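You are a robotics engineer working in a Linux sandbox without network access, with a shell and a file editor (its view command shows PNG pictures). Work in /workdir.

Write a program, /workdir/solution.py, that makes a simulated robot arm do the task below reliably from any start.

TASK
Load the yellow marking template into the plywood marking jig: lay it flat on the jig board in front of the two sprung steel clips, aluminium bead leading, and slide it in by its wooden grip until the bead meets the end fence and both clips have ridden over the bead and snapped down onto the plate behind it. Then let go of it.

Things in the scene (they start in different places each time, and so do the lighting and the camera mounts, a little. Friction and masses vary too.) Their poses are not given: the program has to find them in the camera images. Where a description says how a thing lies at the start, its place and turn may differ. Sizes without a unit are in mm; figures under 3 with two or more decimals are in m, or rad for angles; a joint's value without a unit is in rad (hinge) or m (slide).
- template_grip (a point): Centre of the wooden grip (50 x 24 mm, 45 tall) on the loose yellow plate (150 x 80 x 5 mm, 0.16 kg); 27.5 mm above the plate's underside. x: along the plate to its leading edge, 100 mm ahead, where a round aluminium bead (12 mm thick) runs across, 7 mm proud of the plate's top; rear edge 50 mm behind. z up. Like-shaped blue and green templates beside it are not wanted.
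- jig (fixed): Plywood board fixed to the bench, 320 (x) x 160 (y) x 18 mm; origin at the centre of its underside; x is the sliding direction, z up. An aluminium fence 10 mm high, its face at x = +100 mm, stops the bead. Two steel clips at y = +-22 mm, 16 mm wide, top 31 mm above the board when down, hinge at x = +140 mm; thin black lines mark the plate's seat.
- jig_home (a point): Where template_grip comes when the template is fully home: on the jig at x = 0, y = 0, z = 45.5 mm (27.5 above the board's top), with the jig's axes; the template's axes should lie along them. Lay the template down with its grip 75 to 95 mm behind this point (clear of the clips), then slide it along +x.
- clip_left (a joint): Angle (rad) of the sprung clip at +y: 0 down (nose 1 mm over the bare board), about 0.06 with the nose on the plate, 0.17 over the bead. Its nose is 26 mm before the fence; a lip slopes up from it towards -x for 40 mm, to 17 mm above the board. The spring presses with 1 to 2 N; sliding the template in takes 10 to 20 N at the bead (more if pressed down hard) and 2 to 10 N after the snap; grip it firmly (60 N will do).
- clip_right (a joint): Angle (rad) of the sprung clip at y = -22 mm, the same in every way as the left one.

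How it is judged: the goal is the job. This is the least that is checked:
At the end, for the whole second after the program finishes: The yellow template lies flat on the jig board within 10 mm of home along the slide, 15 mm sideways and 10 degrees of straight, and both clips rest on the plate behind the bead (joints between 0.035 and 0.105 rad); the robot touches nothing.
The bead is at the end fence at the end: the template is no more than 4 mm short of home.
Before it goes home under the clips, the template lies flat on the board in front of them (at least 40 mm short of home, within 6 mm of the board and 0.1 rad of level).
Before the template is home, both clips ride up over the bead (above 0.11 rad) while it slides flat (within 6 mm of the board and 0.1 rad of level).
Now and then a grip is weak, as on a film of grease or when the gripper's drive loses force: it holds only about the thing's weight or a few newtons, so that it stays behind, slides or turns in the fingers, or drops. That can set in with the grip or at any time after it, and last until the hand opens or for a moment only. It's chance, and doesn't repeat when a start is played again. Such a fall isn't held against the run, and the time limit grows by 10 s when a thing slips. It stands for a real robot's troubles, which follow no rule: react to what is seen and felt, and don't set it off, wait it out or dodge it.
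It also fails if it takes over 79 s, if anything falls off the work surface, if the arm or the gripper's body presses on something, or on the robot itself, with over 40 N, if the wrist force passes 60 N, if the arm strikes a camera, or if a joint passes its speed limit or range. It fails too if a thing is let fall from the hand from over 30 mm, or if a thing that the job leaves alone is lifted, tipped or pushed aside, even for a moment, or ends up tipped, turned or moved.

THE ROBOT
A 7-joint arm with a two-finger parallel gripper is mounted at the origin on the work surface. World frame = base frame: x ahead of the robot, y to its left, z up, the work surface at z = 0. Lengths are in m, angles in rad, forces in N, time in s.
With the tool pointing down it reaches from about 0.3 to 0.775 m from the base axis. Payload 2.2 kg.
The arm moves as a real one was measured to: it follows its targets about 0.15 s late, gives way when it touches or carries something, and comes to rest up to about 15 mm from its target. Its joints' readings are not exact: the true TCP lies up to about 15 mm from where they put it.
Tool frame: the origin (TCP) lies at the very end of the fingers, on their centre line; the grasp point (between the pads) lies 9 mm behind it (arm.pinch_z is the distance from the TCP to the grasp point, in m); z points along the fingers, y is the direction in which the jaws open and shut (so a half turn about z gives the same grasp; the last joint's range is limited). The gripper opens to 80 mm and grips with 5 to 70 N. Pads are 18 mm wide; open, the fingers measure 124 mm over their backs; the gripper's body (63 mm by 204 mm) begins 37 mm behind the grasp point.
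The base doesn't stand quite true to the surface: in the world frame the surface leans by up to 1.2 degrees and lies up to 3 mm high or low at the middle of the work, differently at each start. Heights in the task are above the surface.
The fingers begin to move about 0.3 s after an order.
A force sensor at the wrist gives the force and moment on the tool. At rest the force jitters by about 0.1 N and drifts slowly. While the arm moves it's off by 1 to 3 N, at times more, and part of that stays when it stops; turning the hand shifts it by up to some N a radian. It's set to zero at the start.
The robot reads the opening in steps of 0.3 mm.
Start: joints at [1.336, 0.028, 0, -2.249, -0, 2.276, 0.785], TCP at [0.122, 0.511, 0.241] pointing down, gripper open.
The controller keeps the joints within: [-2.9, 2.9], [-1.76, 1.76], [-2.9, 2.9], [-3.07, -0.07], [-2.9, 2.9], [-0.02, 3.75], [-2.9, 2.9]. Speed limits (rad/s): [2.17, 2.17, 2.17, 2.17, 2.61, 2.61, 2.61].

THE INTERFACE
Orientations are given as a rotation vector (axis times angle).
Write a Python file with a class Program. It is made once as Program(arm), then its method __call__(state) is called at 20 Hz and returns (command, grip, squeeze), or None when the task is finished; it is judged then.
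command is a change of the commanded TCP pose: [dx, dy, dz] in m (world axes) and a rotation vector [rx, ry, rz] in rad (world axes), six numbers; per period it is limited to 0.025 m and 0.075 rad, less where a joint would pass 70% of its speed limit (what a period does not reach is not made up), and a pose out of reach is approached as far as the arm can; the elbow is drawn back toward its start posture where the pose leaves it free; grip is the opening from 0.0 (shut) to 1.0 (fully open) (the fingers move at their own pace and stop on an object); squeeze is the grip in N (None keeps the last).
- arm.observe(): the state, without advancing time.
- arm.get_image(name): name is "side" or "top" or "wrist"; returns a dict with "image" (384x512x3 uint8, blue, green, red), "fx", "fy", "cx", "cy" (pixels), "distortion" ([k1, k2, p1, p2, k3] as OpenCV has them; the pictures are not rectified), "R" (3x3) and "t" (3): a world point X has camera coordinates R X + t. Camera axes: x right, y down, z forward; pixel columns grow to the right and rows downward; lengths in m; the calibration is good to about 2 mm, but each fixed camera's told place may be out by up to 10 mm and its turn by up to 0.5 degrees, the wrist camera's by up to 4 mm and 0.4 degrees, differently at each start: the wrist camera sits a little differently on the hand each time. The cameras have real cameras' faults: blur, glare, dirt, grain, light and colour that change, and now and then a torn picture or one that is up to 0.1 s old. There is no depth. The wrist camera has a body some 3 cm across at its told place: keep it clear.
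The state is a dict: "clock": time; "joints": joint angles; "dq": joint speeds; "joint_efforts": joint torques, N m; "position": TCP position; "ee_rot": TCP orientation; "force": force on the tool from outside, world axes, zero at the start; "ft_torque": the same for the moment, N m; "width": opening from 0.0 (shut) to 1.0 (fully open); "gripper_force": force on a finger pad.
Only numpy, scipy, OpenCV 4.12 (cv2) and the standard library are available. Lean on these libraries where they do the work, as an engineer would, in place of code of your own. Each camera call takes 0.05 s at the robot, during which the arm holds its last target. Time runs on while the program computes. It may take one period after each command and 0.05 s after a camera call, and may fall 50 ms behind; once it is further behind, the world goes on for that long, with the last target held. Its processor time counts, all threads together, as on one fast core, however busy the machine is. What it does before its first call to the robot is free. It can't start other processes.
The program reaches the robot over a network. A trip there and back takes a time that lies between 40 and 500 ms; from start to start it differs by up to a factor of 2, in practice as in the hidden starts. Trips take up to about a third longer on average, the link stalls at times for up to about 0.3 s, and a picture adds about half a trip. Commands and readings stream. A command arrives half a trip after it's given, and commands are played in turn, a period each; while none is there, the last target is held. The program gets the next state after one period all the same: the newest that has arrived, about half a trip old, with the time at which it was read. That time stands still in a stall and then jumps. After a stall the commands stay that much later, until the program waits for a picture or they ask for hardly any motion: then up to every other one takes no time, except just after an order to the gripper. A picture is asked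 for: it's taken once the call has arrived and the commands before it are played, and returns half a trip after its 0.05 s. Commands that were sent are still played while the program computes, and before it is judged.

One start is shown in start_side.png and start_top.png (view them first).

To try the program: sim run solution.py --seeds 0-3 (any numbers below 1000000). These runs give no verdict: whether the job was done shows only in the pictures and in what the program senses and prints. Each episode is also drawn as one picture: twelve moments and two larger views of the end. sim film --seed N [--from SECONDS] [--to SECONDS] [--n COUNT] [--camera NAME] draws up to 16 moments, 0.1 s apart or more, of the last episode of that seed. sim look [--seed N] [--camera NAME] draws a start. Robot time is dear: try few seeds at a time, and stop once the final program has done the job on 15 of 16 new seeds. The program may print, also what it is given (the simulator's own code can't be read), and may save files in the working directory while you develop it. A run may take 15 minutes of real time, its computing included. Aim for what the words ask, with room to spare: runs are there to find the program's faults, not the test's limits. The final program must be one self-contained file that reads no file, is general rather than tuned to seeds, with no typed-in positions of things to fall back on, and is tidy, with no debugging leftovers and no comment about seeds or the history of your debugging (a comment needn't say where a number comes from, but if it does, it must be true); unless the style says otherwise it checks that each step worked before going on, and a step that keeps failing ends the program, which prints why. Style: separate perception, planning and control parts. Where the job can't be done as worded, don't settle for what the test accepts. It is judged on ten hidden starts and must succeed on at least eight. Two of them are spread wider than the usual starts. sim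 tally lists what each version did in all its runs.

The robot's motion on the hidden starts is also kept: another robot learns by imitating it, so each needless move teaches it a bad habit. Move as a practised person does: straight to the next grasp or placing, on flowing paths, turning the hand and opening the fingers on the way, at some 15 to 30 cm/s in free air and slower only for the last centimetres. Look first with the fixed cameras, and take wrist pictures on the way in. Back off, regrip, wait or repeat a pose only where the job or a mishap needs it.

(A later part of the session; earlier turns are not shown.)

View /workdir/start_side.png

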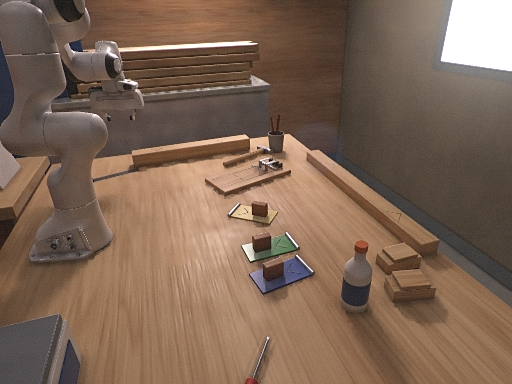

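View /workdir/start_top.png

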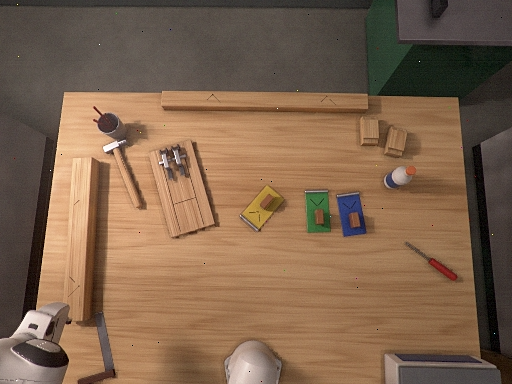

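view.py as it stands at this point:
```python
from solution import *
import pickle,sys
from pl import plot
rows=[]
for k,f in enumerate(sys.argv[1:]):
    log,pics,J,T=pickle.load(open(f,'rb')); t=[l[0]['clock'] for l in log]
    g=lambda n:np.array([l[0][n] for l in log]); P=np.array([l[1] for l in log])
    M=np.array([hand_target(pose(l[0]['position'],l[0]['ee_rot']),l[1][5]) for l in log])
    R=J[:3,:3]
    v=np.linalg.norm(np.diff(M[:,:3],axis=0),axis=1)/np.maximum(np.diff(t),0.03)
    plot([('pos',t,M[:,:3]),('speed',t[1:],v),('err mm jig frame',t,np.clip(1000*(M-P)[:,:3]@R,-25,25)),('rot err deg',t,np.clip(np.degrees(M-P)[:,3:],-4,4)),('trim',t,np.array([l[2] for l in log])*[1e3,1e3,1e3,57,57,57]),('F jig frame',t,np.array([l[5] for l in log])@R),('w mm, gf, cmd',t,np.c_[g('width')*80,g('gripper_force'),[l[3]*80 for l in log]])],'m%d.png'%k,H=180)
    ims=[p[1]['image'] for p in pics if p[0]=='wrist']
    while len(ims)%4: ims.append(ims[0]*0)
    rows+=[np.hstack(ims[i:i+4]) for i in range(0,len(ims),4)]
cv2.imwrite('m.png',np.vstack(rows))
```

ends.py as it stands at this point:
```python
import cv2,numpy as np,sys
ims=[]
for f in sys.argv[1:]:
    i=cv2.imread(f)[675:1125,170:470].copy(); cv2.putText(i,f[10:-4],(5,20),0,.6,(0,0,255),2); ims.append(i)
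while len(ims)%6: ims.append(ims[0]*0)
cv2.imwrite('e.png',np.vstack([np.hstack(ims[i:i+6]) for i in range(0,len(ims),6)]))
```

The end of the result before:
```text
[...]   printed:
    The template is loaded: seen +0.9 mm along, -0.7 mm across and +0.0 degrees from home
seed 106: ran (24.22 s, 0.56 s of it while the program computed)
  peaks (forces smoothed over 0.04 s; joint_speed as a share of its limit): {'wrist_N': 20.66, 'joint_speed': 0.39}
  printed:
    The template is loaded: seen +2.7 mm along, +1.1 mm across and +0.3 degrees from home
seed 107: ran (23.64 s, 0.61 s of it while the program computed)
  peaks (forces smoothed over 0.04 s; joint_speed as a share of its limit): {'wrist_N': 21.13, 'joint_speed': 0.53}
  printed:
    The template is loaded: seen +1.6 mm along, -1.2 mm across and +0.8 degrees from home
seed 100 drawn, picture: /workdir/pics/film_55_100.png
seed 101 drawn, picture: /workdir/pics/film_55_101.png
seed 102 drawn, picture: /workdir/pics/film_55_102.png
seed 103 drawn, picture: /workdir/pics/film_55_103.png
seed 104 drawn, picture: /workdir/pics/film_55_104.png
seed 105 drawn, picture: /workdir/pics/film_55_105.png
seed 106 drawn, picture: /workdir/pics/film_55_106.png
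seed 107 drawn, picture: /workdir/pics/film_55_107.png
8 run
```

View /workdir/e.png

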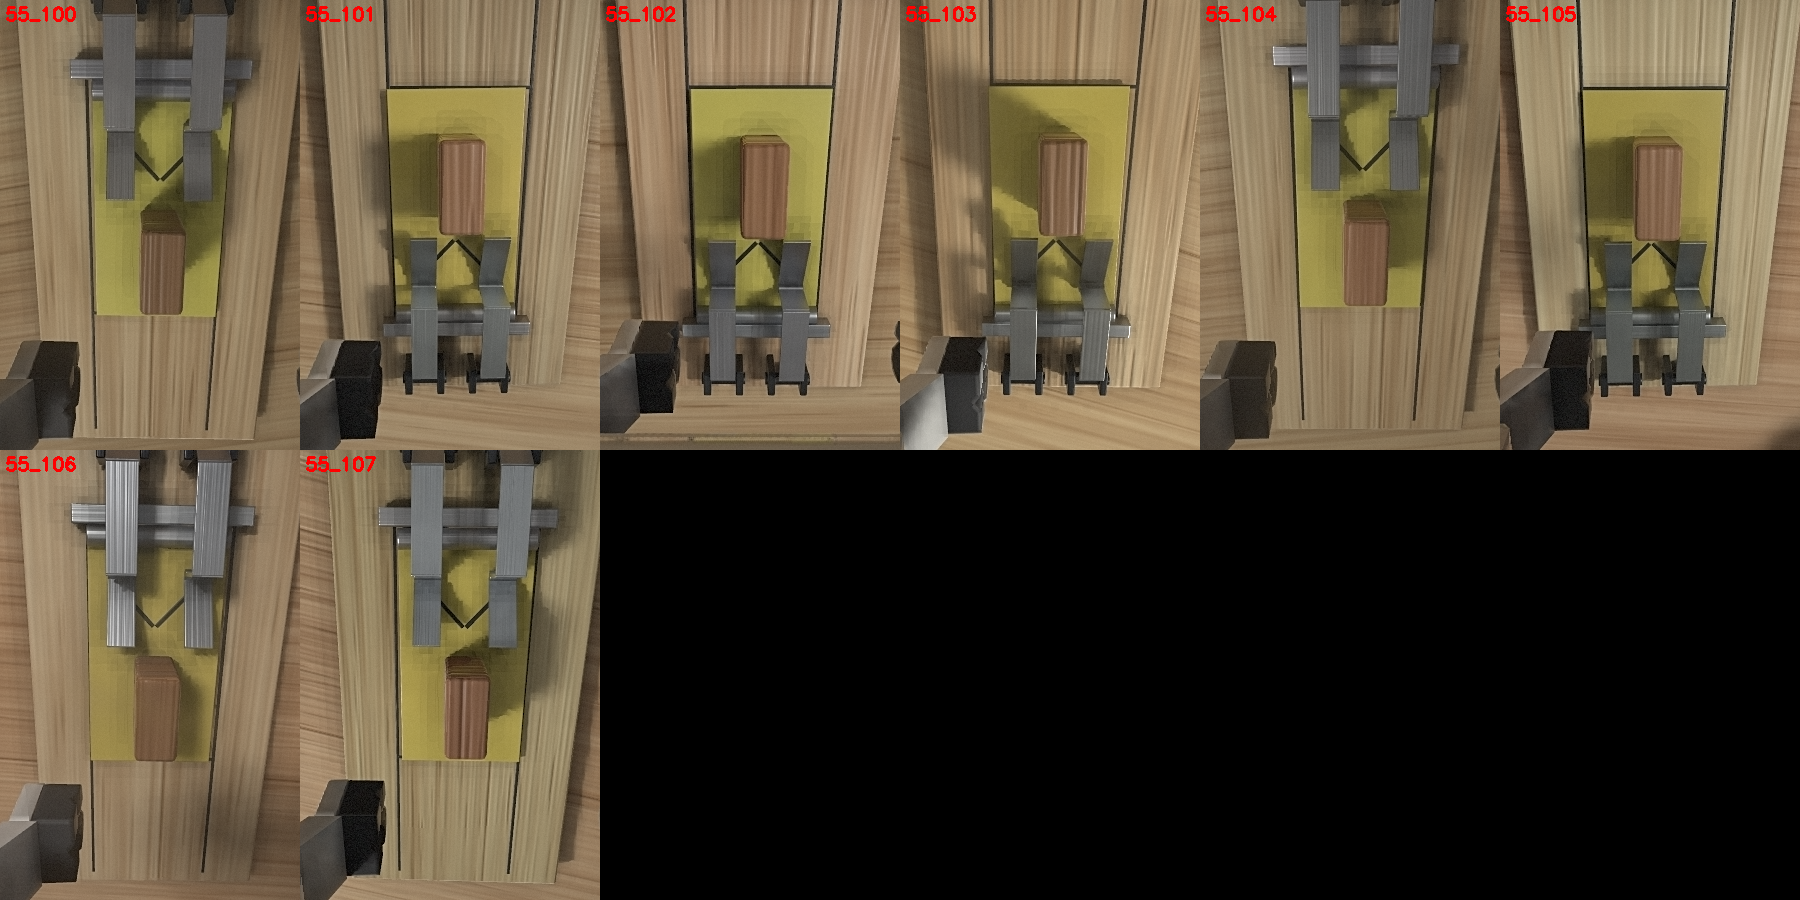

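```bash
cd /workdir; wc -l solution.py; cat solution.py wrap.txt > dev.py; sim run dev.py --seeds 103; python3 view.py $(ls -t logs/*.pkl | head -1); python3 - <<'E'
import cv2,numpy as np,glob,os
new=max(glob.glob('pics/film_*_103.png'),key=os.path.getmtime)
ims=[cv2.resize(cv2.imread(f)[735:1055,230:430],None,fx=3,fy=3,interpolation=cv2.INTER_CUBIC) for f in['pics/film_55_103.png',new,'pics/film_55_101.png']]
cv2.imwrite('e.png',np.hstack(ims))
E
```

View /workdir/e.png

View /workdir/m0.png

```text
920 solution.py
seed 103: ran (23.87 s, 0.7 s of it while the program computed)
  peaks (forces smoothed over 0.04 s; joint_speed as a share of its limit): {'wrist_N': 20.53, 'joint_speed': 0.39}
  printed:
       fit [495.4  94.5  24.1] [16.9  0.3] 0.79
    inspect_jig        0.0-  4.3 F [-0.   0.1  0. ] 
       fit [530.5 -86.8   4.5] [-121.9    0.7] 1.0
    inspect_template   4.3-  6.8 F [0. 0. 0.] 
    pick               6.8-  9.5 F [-0.   0.  -0.3] hand in template [-1.20e+00  1.00e-01  1.75e+01 -9.00e-01 -1.00e-01  1.80e+02]
    carry              9.5- 12.5 F [ 0.   1.4 -2.4] 
       fit [408.4  73.1  78.6] [15.2  2.1] 0.94
    check_hold        12.5- 13.6 F [0. 0. 0.] seat [-89.9   1.4  60.3]
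    lay               13.6- 15.6 F [-1.4  0.1  2.7] seat [-84.7   0.6   0.6]
    slide             15.6- 18.7 F [-13.6  -3.9  10.4] seat [-0.7 -1.   1. ]
       fit [494.5  94.4  22.2] [17.8  0.5] 0.88
    inspect_template  20.2- 22.3 F [0. 0. 0.] 
    The template is loaded: seen -1.1 mm along, -2.6 mm across and +0.7 degrees from home
    logs/15953_5847.pkl
seed 103 drawn, picture: /workdir/pics/film_56_103.png
1 run
```

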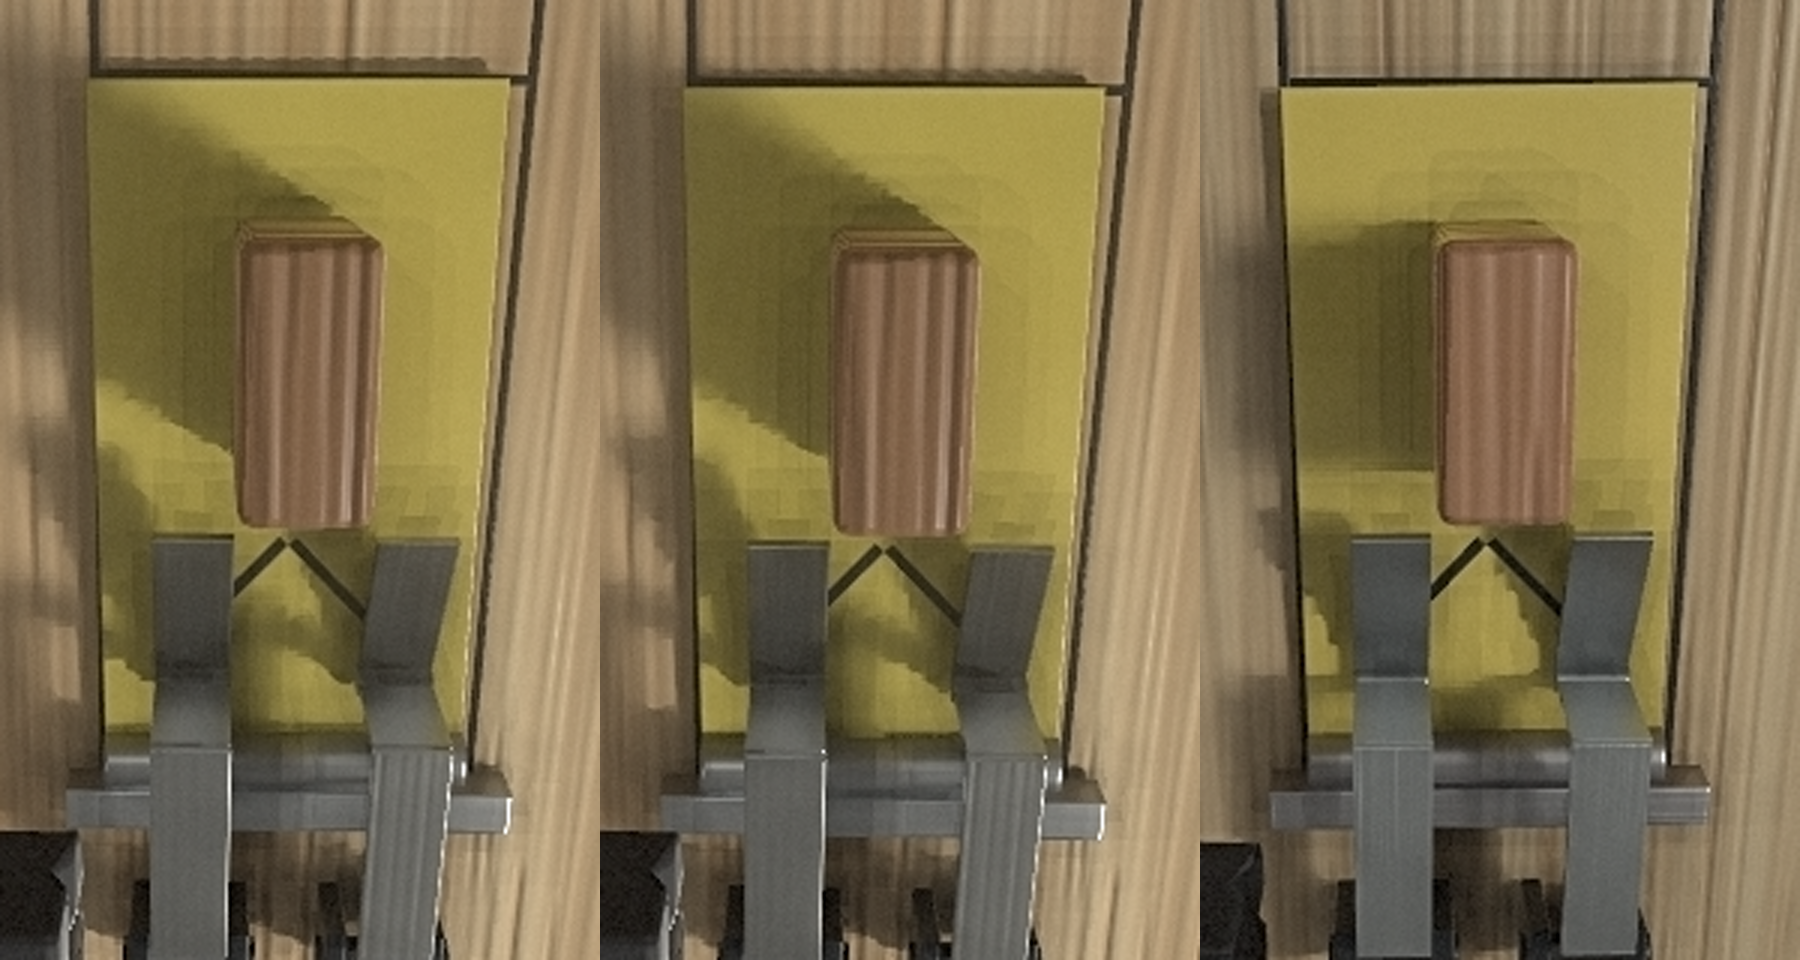

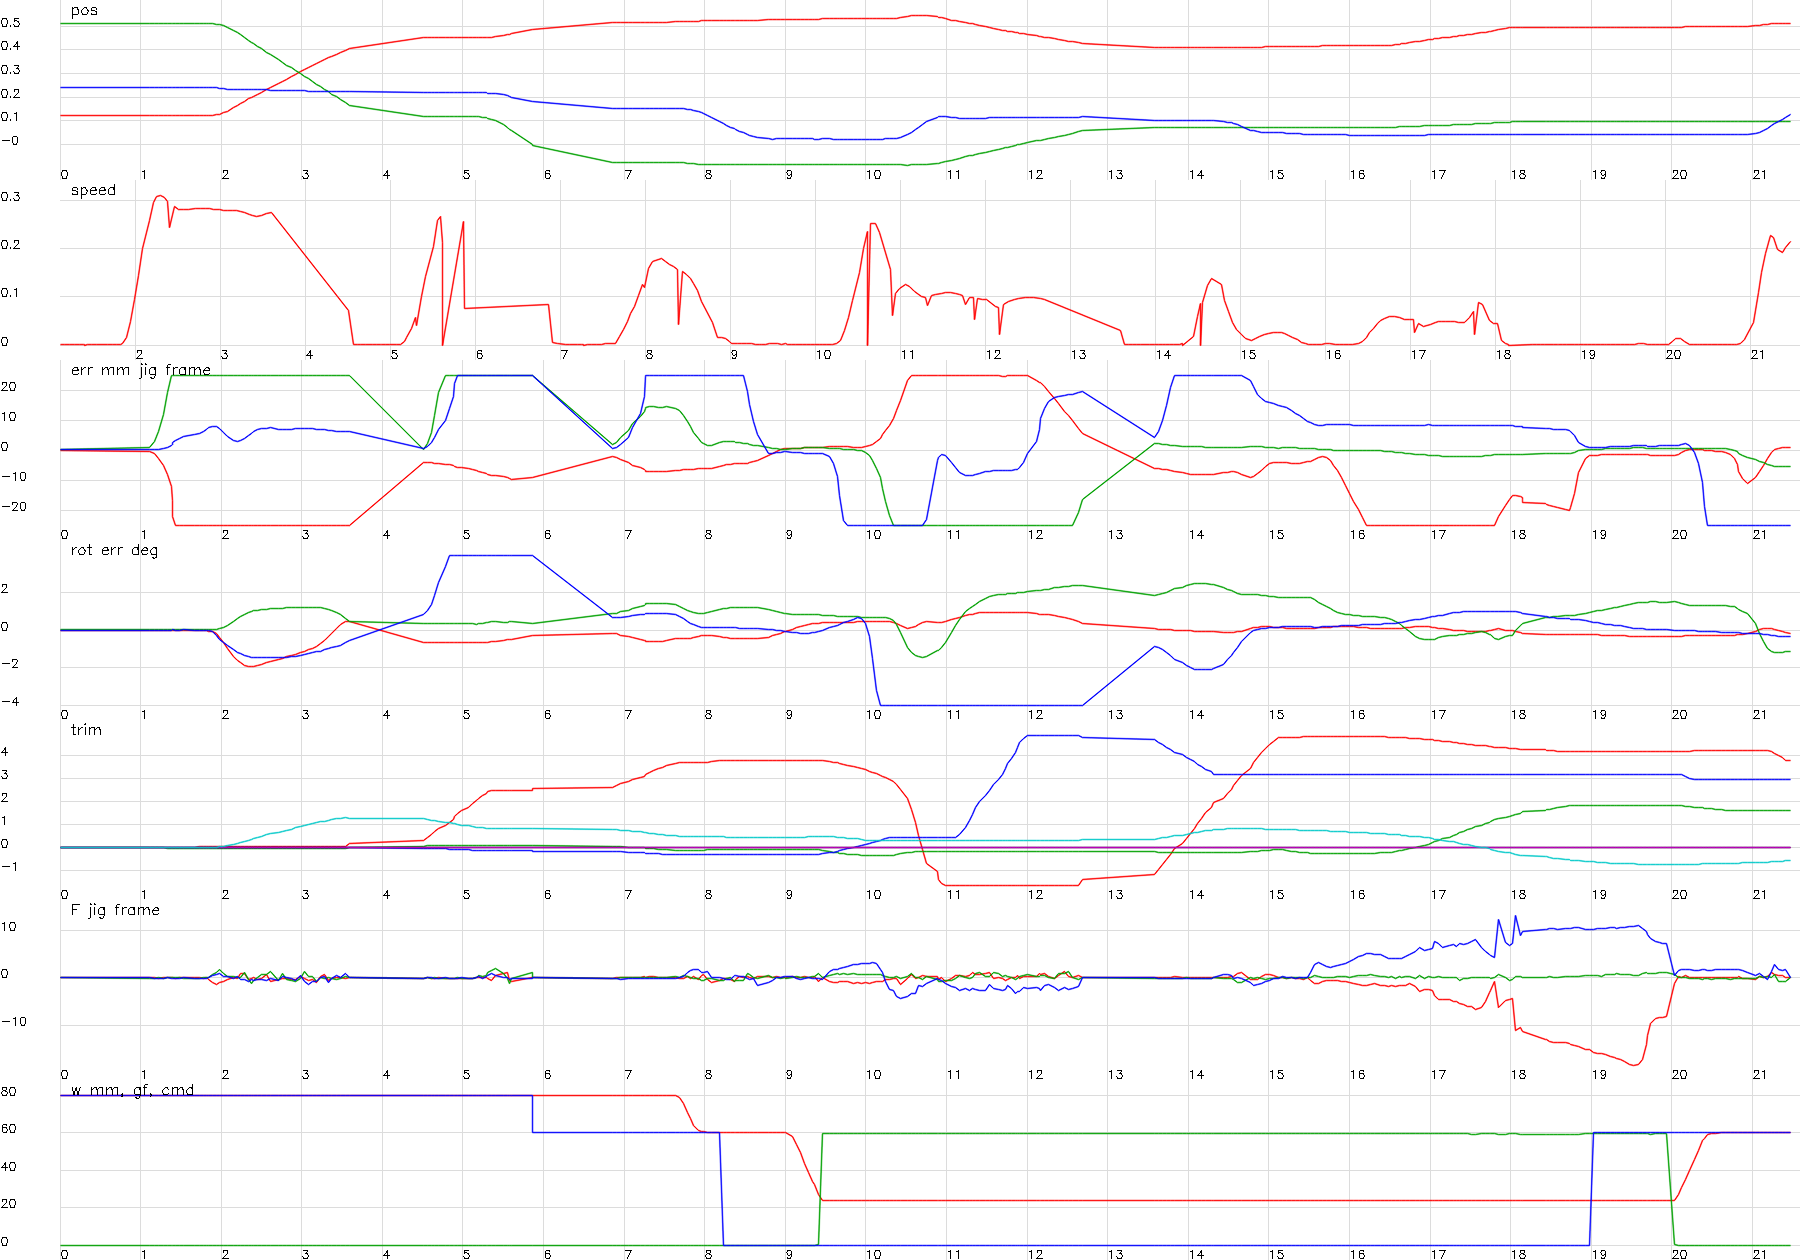

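```bash
cd /workdir; md5sum solution.py; grep -c '^$' solution.py; grep -E "^(def|class) " solution.py | sort | uniq -d; sim run solution.py --seeds 108-115; python3 ends.py $(ls -t pics/film_* | head -8 | sort); python3 - <<'E'
import cv2,numpy as np,glob,os
rows=[]
for s in range(100,116):
    f=sorted(glob.glob('pics/film_*_%d.png'%s),key=os.path.getmtime)[0]; i=cv2.imread(f)
    a,b=i[70:225,100:260],i[520:675,1000:1160]; t=np.hstack([a,b]).copy(); cv2.putText(t,str(s),(2,150),0,.5,(0,0,255),2); rows.append(cv2.resize(t,None,fx=1.5,fy=1.5))
cv2.imwrite('m.png',np.vstack([np.hstack(rows[i:i+4]) for i in range(0,16,4)]))
E
```

View /workdir/e.png

View /workdir/m.png

```text
a83cfcf7ca5fd626496250615e1d0168  solution.py
181
seed 108: ran (21.6 s, 0.57 s of it while the program computed)
  peaks (forces smoothed over 0.04 s; joint_speed as a share of its limit): {'wrist_N': 19.8, 'joint_speed': 0.52}
  printed:
    The template is loaded: seen +1.8 mm along, -2.4 mm across and +0.4 degrees from home
seed 109: ran (22.23 s, 0.5 s of it while the program computed)
  peaks (forces smoothed over 0.04 s; joint_speed as a share of its limit): {'wrist_N': 21.37, 'joint_speed': 0.54}
  printed:
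    The template is loaded: seen +1.0 mm along, -2.4 mm across and -0.2 degrees from home
seed 110: ran (22.37 s, 0.57 s of it while the program computed)
  peaks (forces smoothed over 0.04 s; joint_speed as a share of its limit): {'wrist_N': 22.1, 'joint_speed': 0.4}
  printed:
    The template is loaded: seen +2.5 mm along, -2.7 mm across and -0.1 degrees from home
seed 111: ran (22.67 s, 0.48 s of it while the program computed)
  peaks (forces smoothed over 0.04 s; joint_speed as a share of its limit): {'wrist_N': 19.05, 'joint_speed': 0.34}
  printed:
    The template is loaded: seen +0.0 mm along, -2.6 mm across and +0.9 degrees from home
seed 112: ran (22.72 s, 0.45 s of it while the program computed)
  peaks (forces smoothed over 0.04 s; joint_speed as a share of its limit): {'wrist_N': 19.74, 'joint_speed': 0.54}
  printed:
    The template is loaded: seen +0.2 mm along, +0.9 mm across and +0.2 degrees from home
seed 113: ran (22.79 s, 0.57 s of it while the program computed)
  peaks (forces smoothed over 0.04 s; joint_speed as a share of its limit): {'wrist_N': 19.3, 'joint_speed': 0.29}
  printed:
    The template is loaded: seen +1.2 mm along, -3.9 mm across and -0.3 degrees from home
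seed 114: ran (23.14 s, 0.53 s of it while the program computed)
  peaks (forces smoothed over 0.04 s; joint_speed as a share of its limit): {'wrist_N': 19.61, 'joint_speed': 0.32}
  printed:
    The template is loaded: seen +0.9 mm along, -0.9 mm across and +0.9 degrees from home
seed 115: ran (24.37 s, 0.5 s of it while the program computed)
  peaks (forces smoothed over 0.04 s; joint_speed as a share of its limit): {'wrist_N': 20.38, 'joint_speed': 0.3}
  printed:
    The template is loaded: seen +0.9 mm along, -1.9 mm across and -0.1 degrees from home
seed 108 drawn, picture: /workdir/pics/film_64_108.png
seed 109 drawn, picture: /workdir/pics/film_64_109.png
seed 110 drawn, picture: /workdir/pics/film_64_110.png
seed 111 drawn, picture: /workdir/pics/film_64_111.png
seed 112 drawn, picture: /workdir/pics/film_64_112.png
seed 113 drawn, picture: /workdir/pics/film_64_113.png
seed 114 drawn, picture: /workdir/pics/film_64_114.png
seed 115 drawn, picture: /workdir/pics/film_64_115.png
8 run
```

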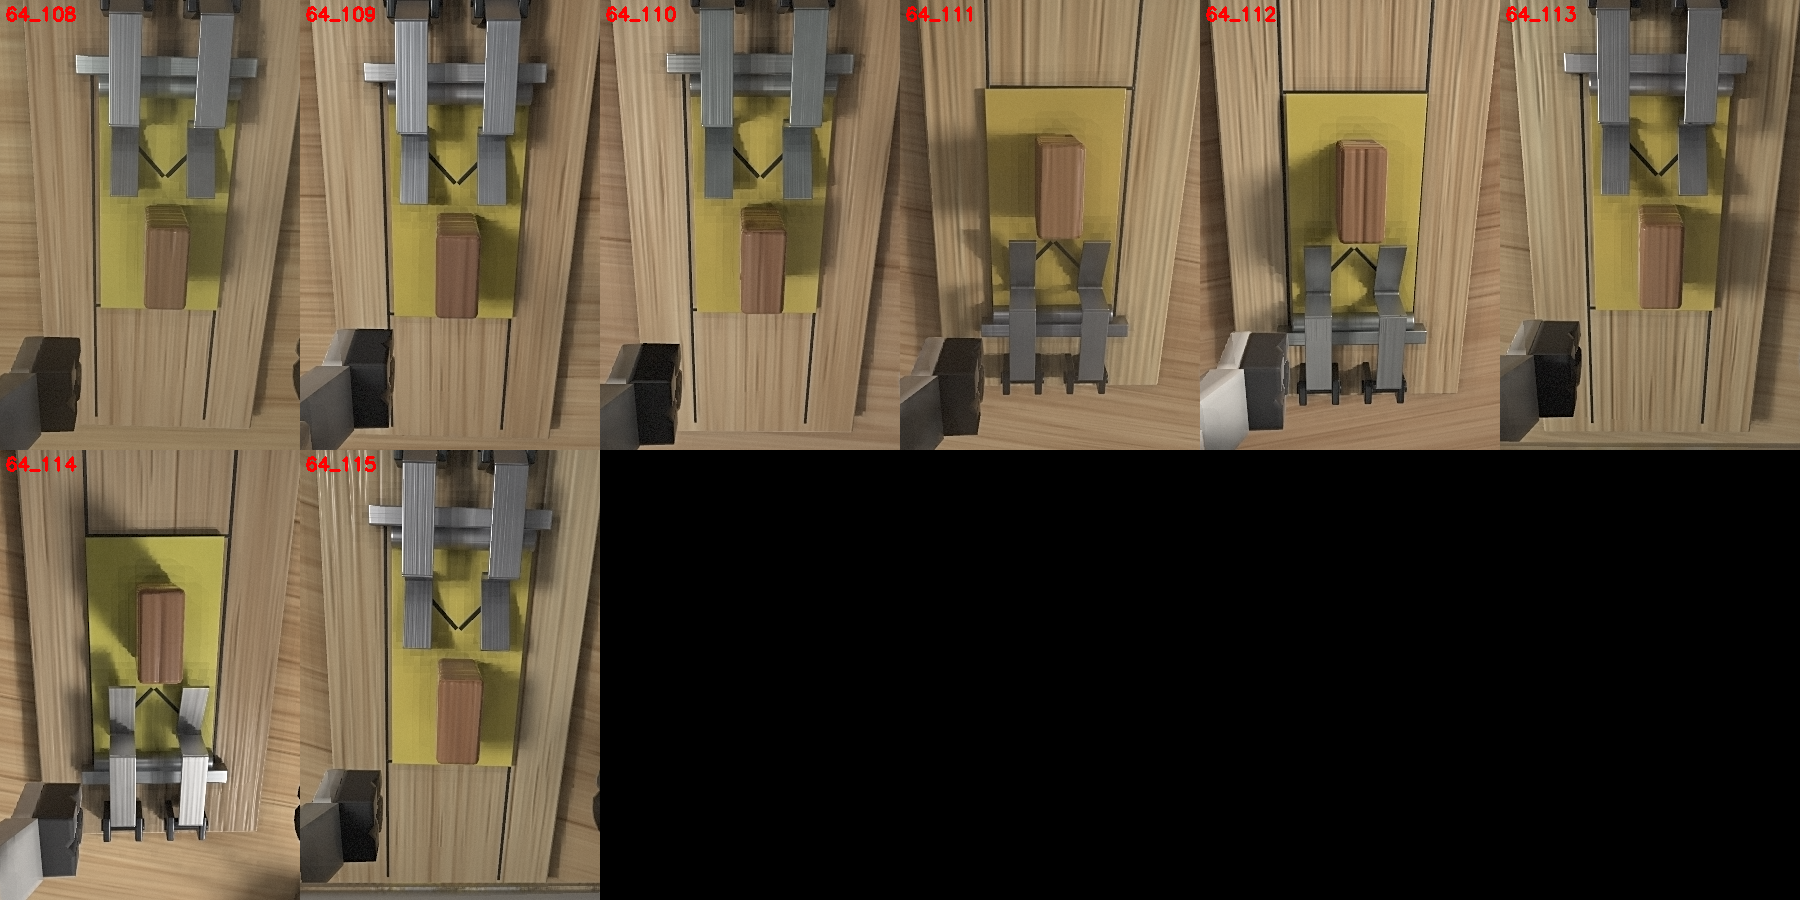

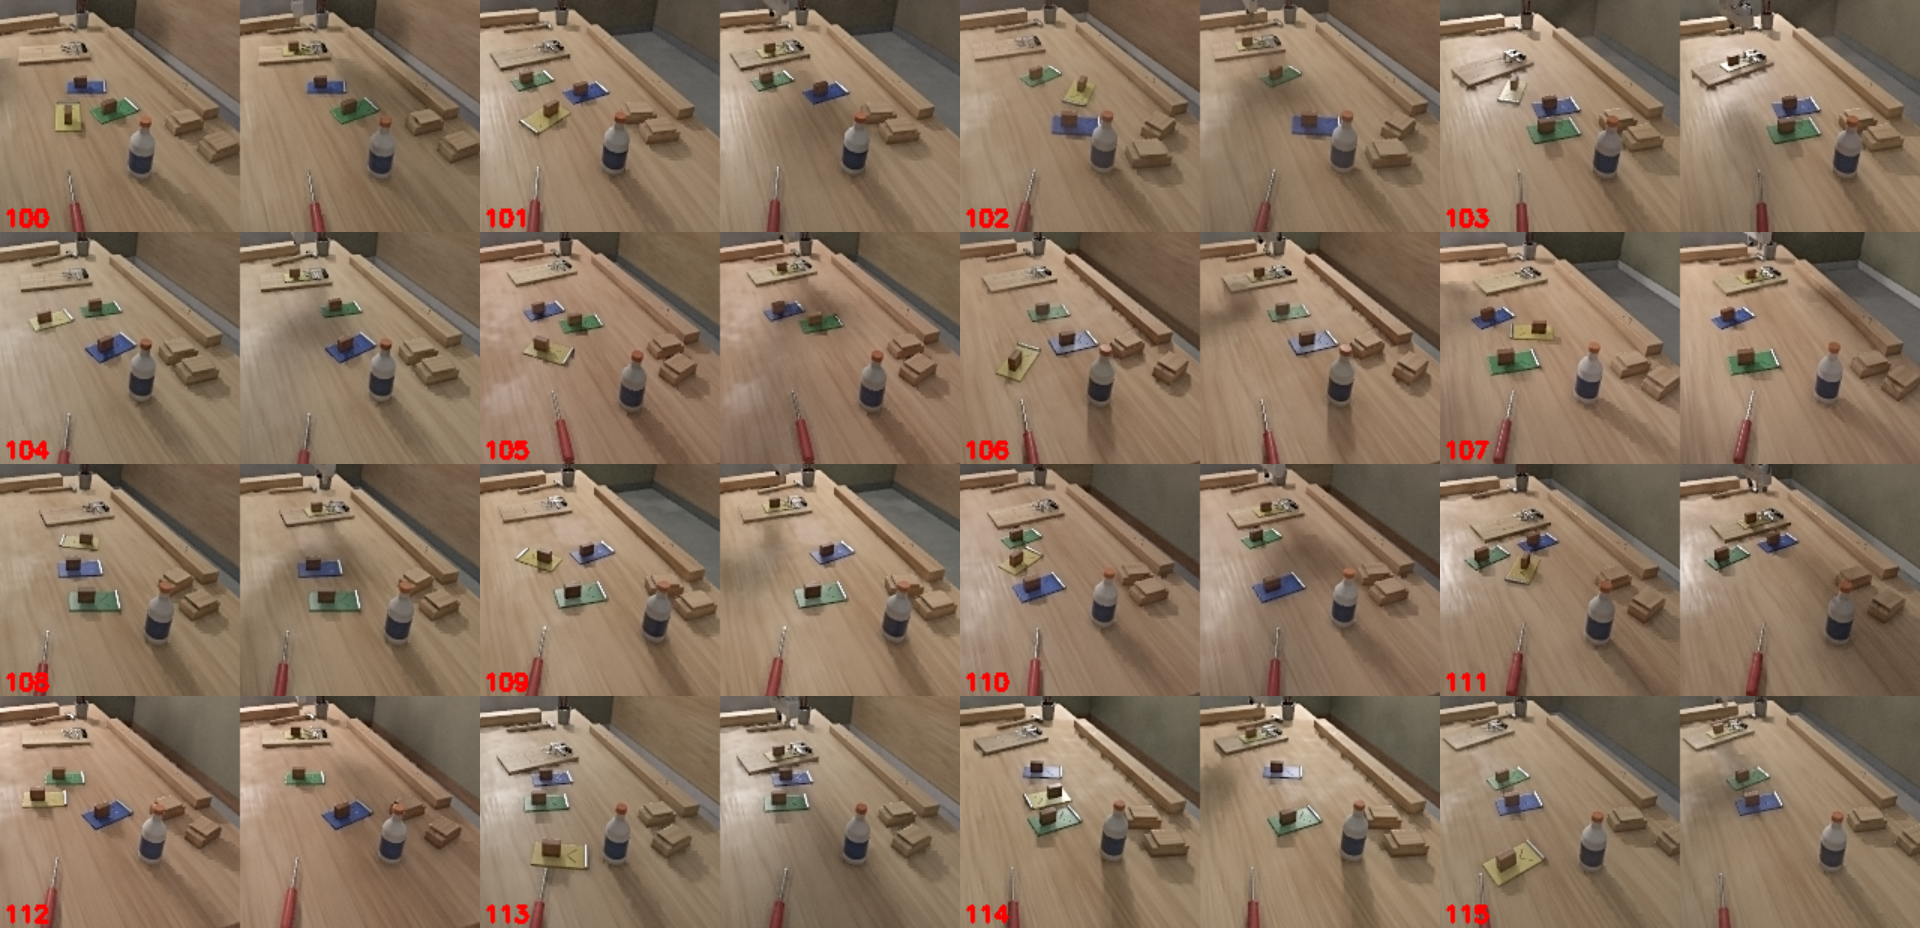

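```bash
cd /workdir; sim tally | tail -25; md5sum solution.py; grep -n -i -E "seed|debug|open\(|pickle" solution.py; rm -rf i?.py o?.txt dev*.py base.txt inj.txt __pycache__
```

```text
versions 1-4: 28 runs
version 5, dev2.py: 4 runs, on seeds 5,9-11; peak wrist force 7 N, highest fall 0 mm, largest shift of a thing to be left alone 0 mm
version 6, i1.py: 2 runs, on seeds 12-13; peak wrist force 19 N, highest fall 50 mm, largest shift of a thing to be left alone 0 mm
version 7, i2.py: 1 runs, on seeds 14; peak wrist force 21 N, highest fall 0 mm, largest shift of a thing to be left alone 0 mm
version 8, i3.py: 1 runs, on seeds 15; peak wrist force 19 N, highest fall 1 mm, largest shift of a thing to be left alone 0 mm
version 9, i4.py: 1 runs, on seeds 16; peak wrist force 19 N, highest fall 0 mm, largest shift of a thing to be left alone 0 mm
version 10, i1.py: 3 runs, on seeds 2,8,13; peak wrist force 21 N, highest fall 63 mm, largest shift of a thing to be left alone 1 mm
version 11, i3.py: 1 runs, on seeds 18; peak wrist force 21 N, highest fall 0 mm, largest shift of a thing to be left alone 0 mm
version 12, i2.py: 1 runs, on seeds 17; peak wrist force 12 N, highest fall 0 mm, largest shift of a thing to be left alone 0 mm
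version 13, i2.py: 2 runs, on seeds 15,19; peak wrist force 18 N, highest fall 7 mm, largest shift of a thing to be left alone 0 mm
version 14, i2.py: 3 runs, on seeds 15,20-21; peak wrist force 20 N, highest fall 0 mm, largest shift of a thing to be left alone 0 mm
version 15, solution.py as it stands: 16 runs, on seeds 100-115; peak wrist force 22 N, highest fall 1 mm, largest shift of a thing to be left alone 0 mm
version 16, dev.py: 1 runs, on seeds 103; peak wrist force 20 N, highest fall 0 mm, largest shift of a thing to be left alone 0 mm
a83cfcf7ca5fd626496250615e1d0168  solution.py
```

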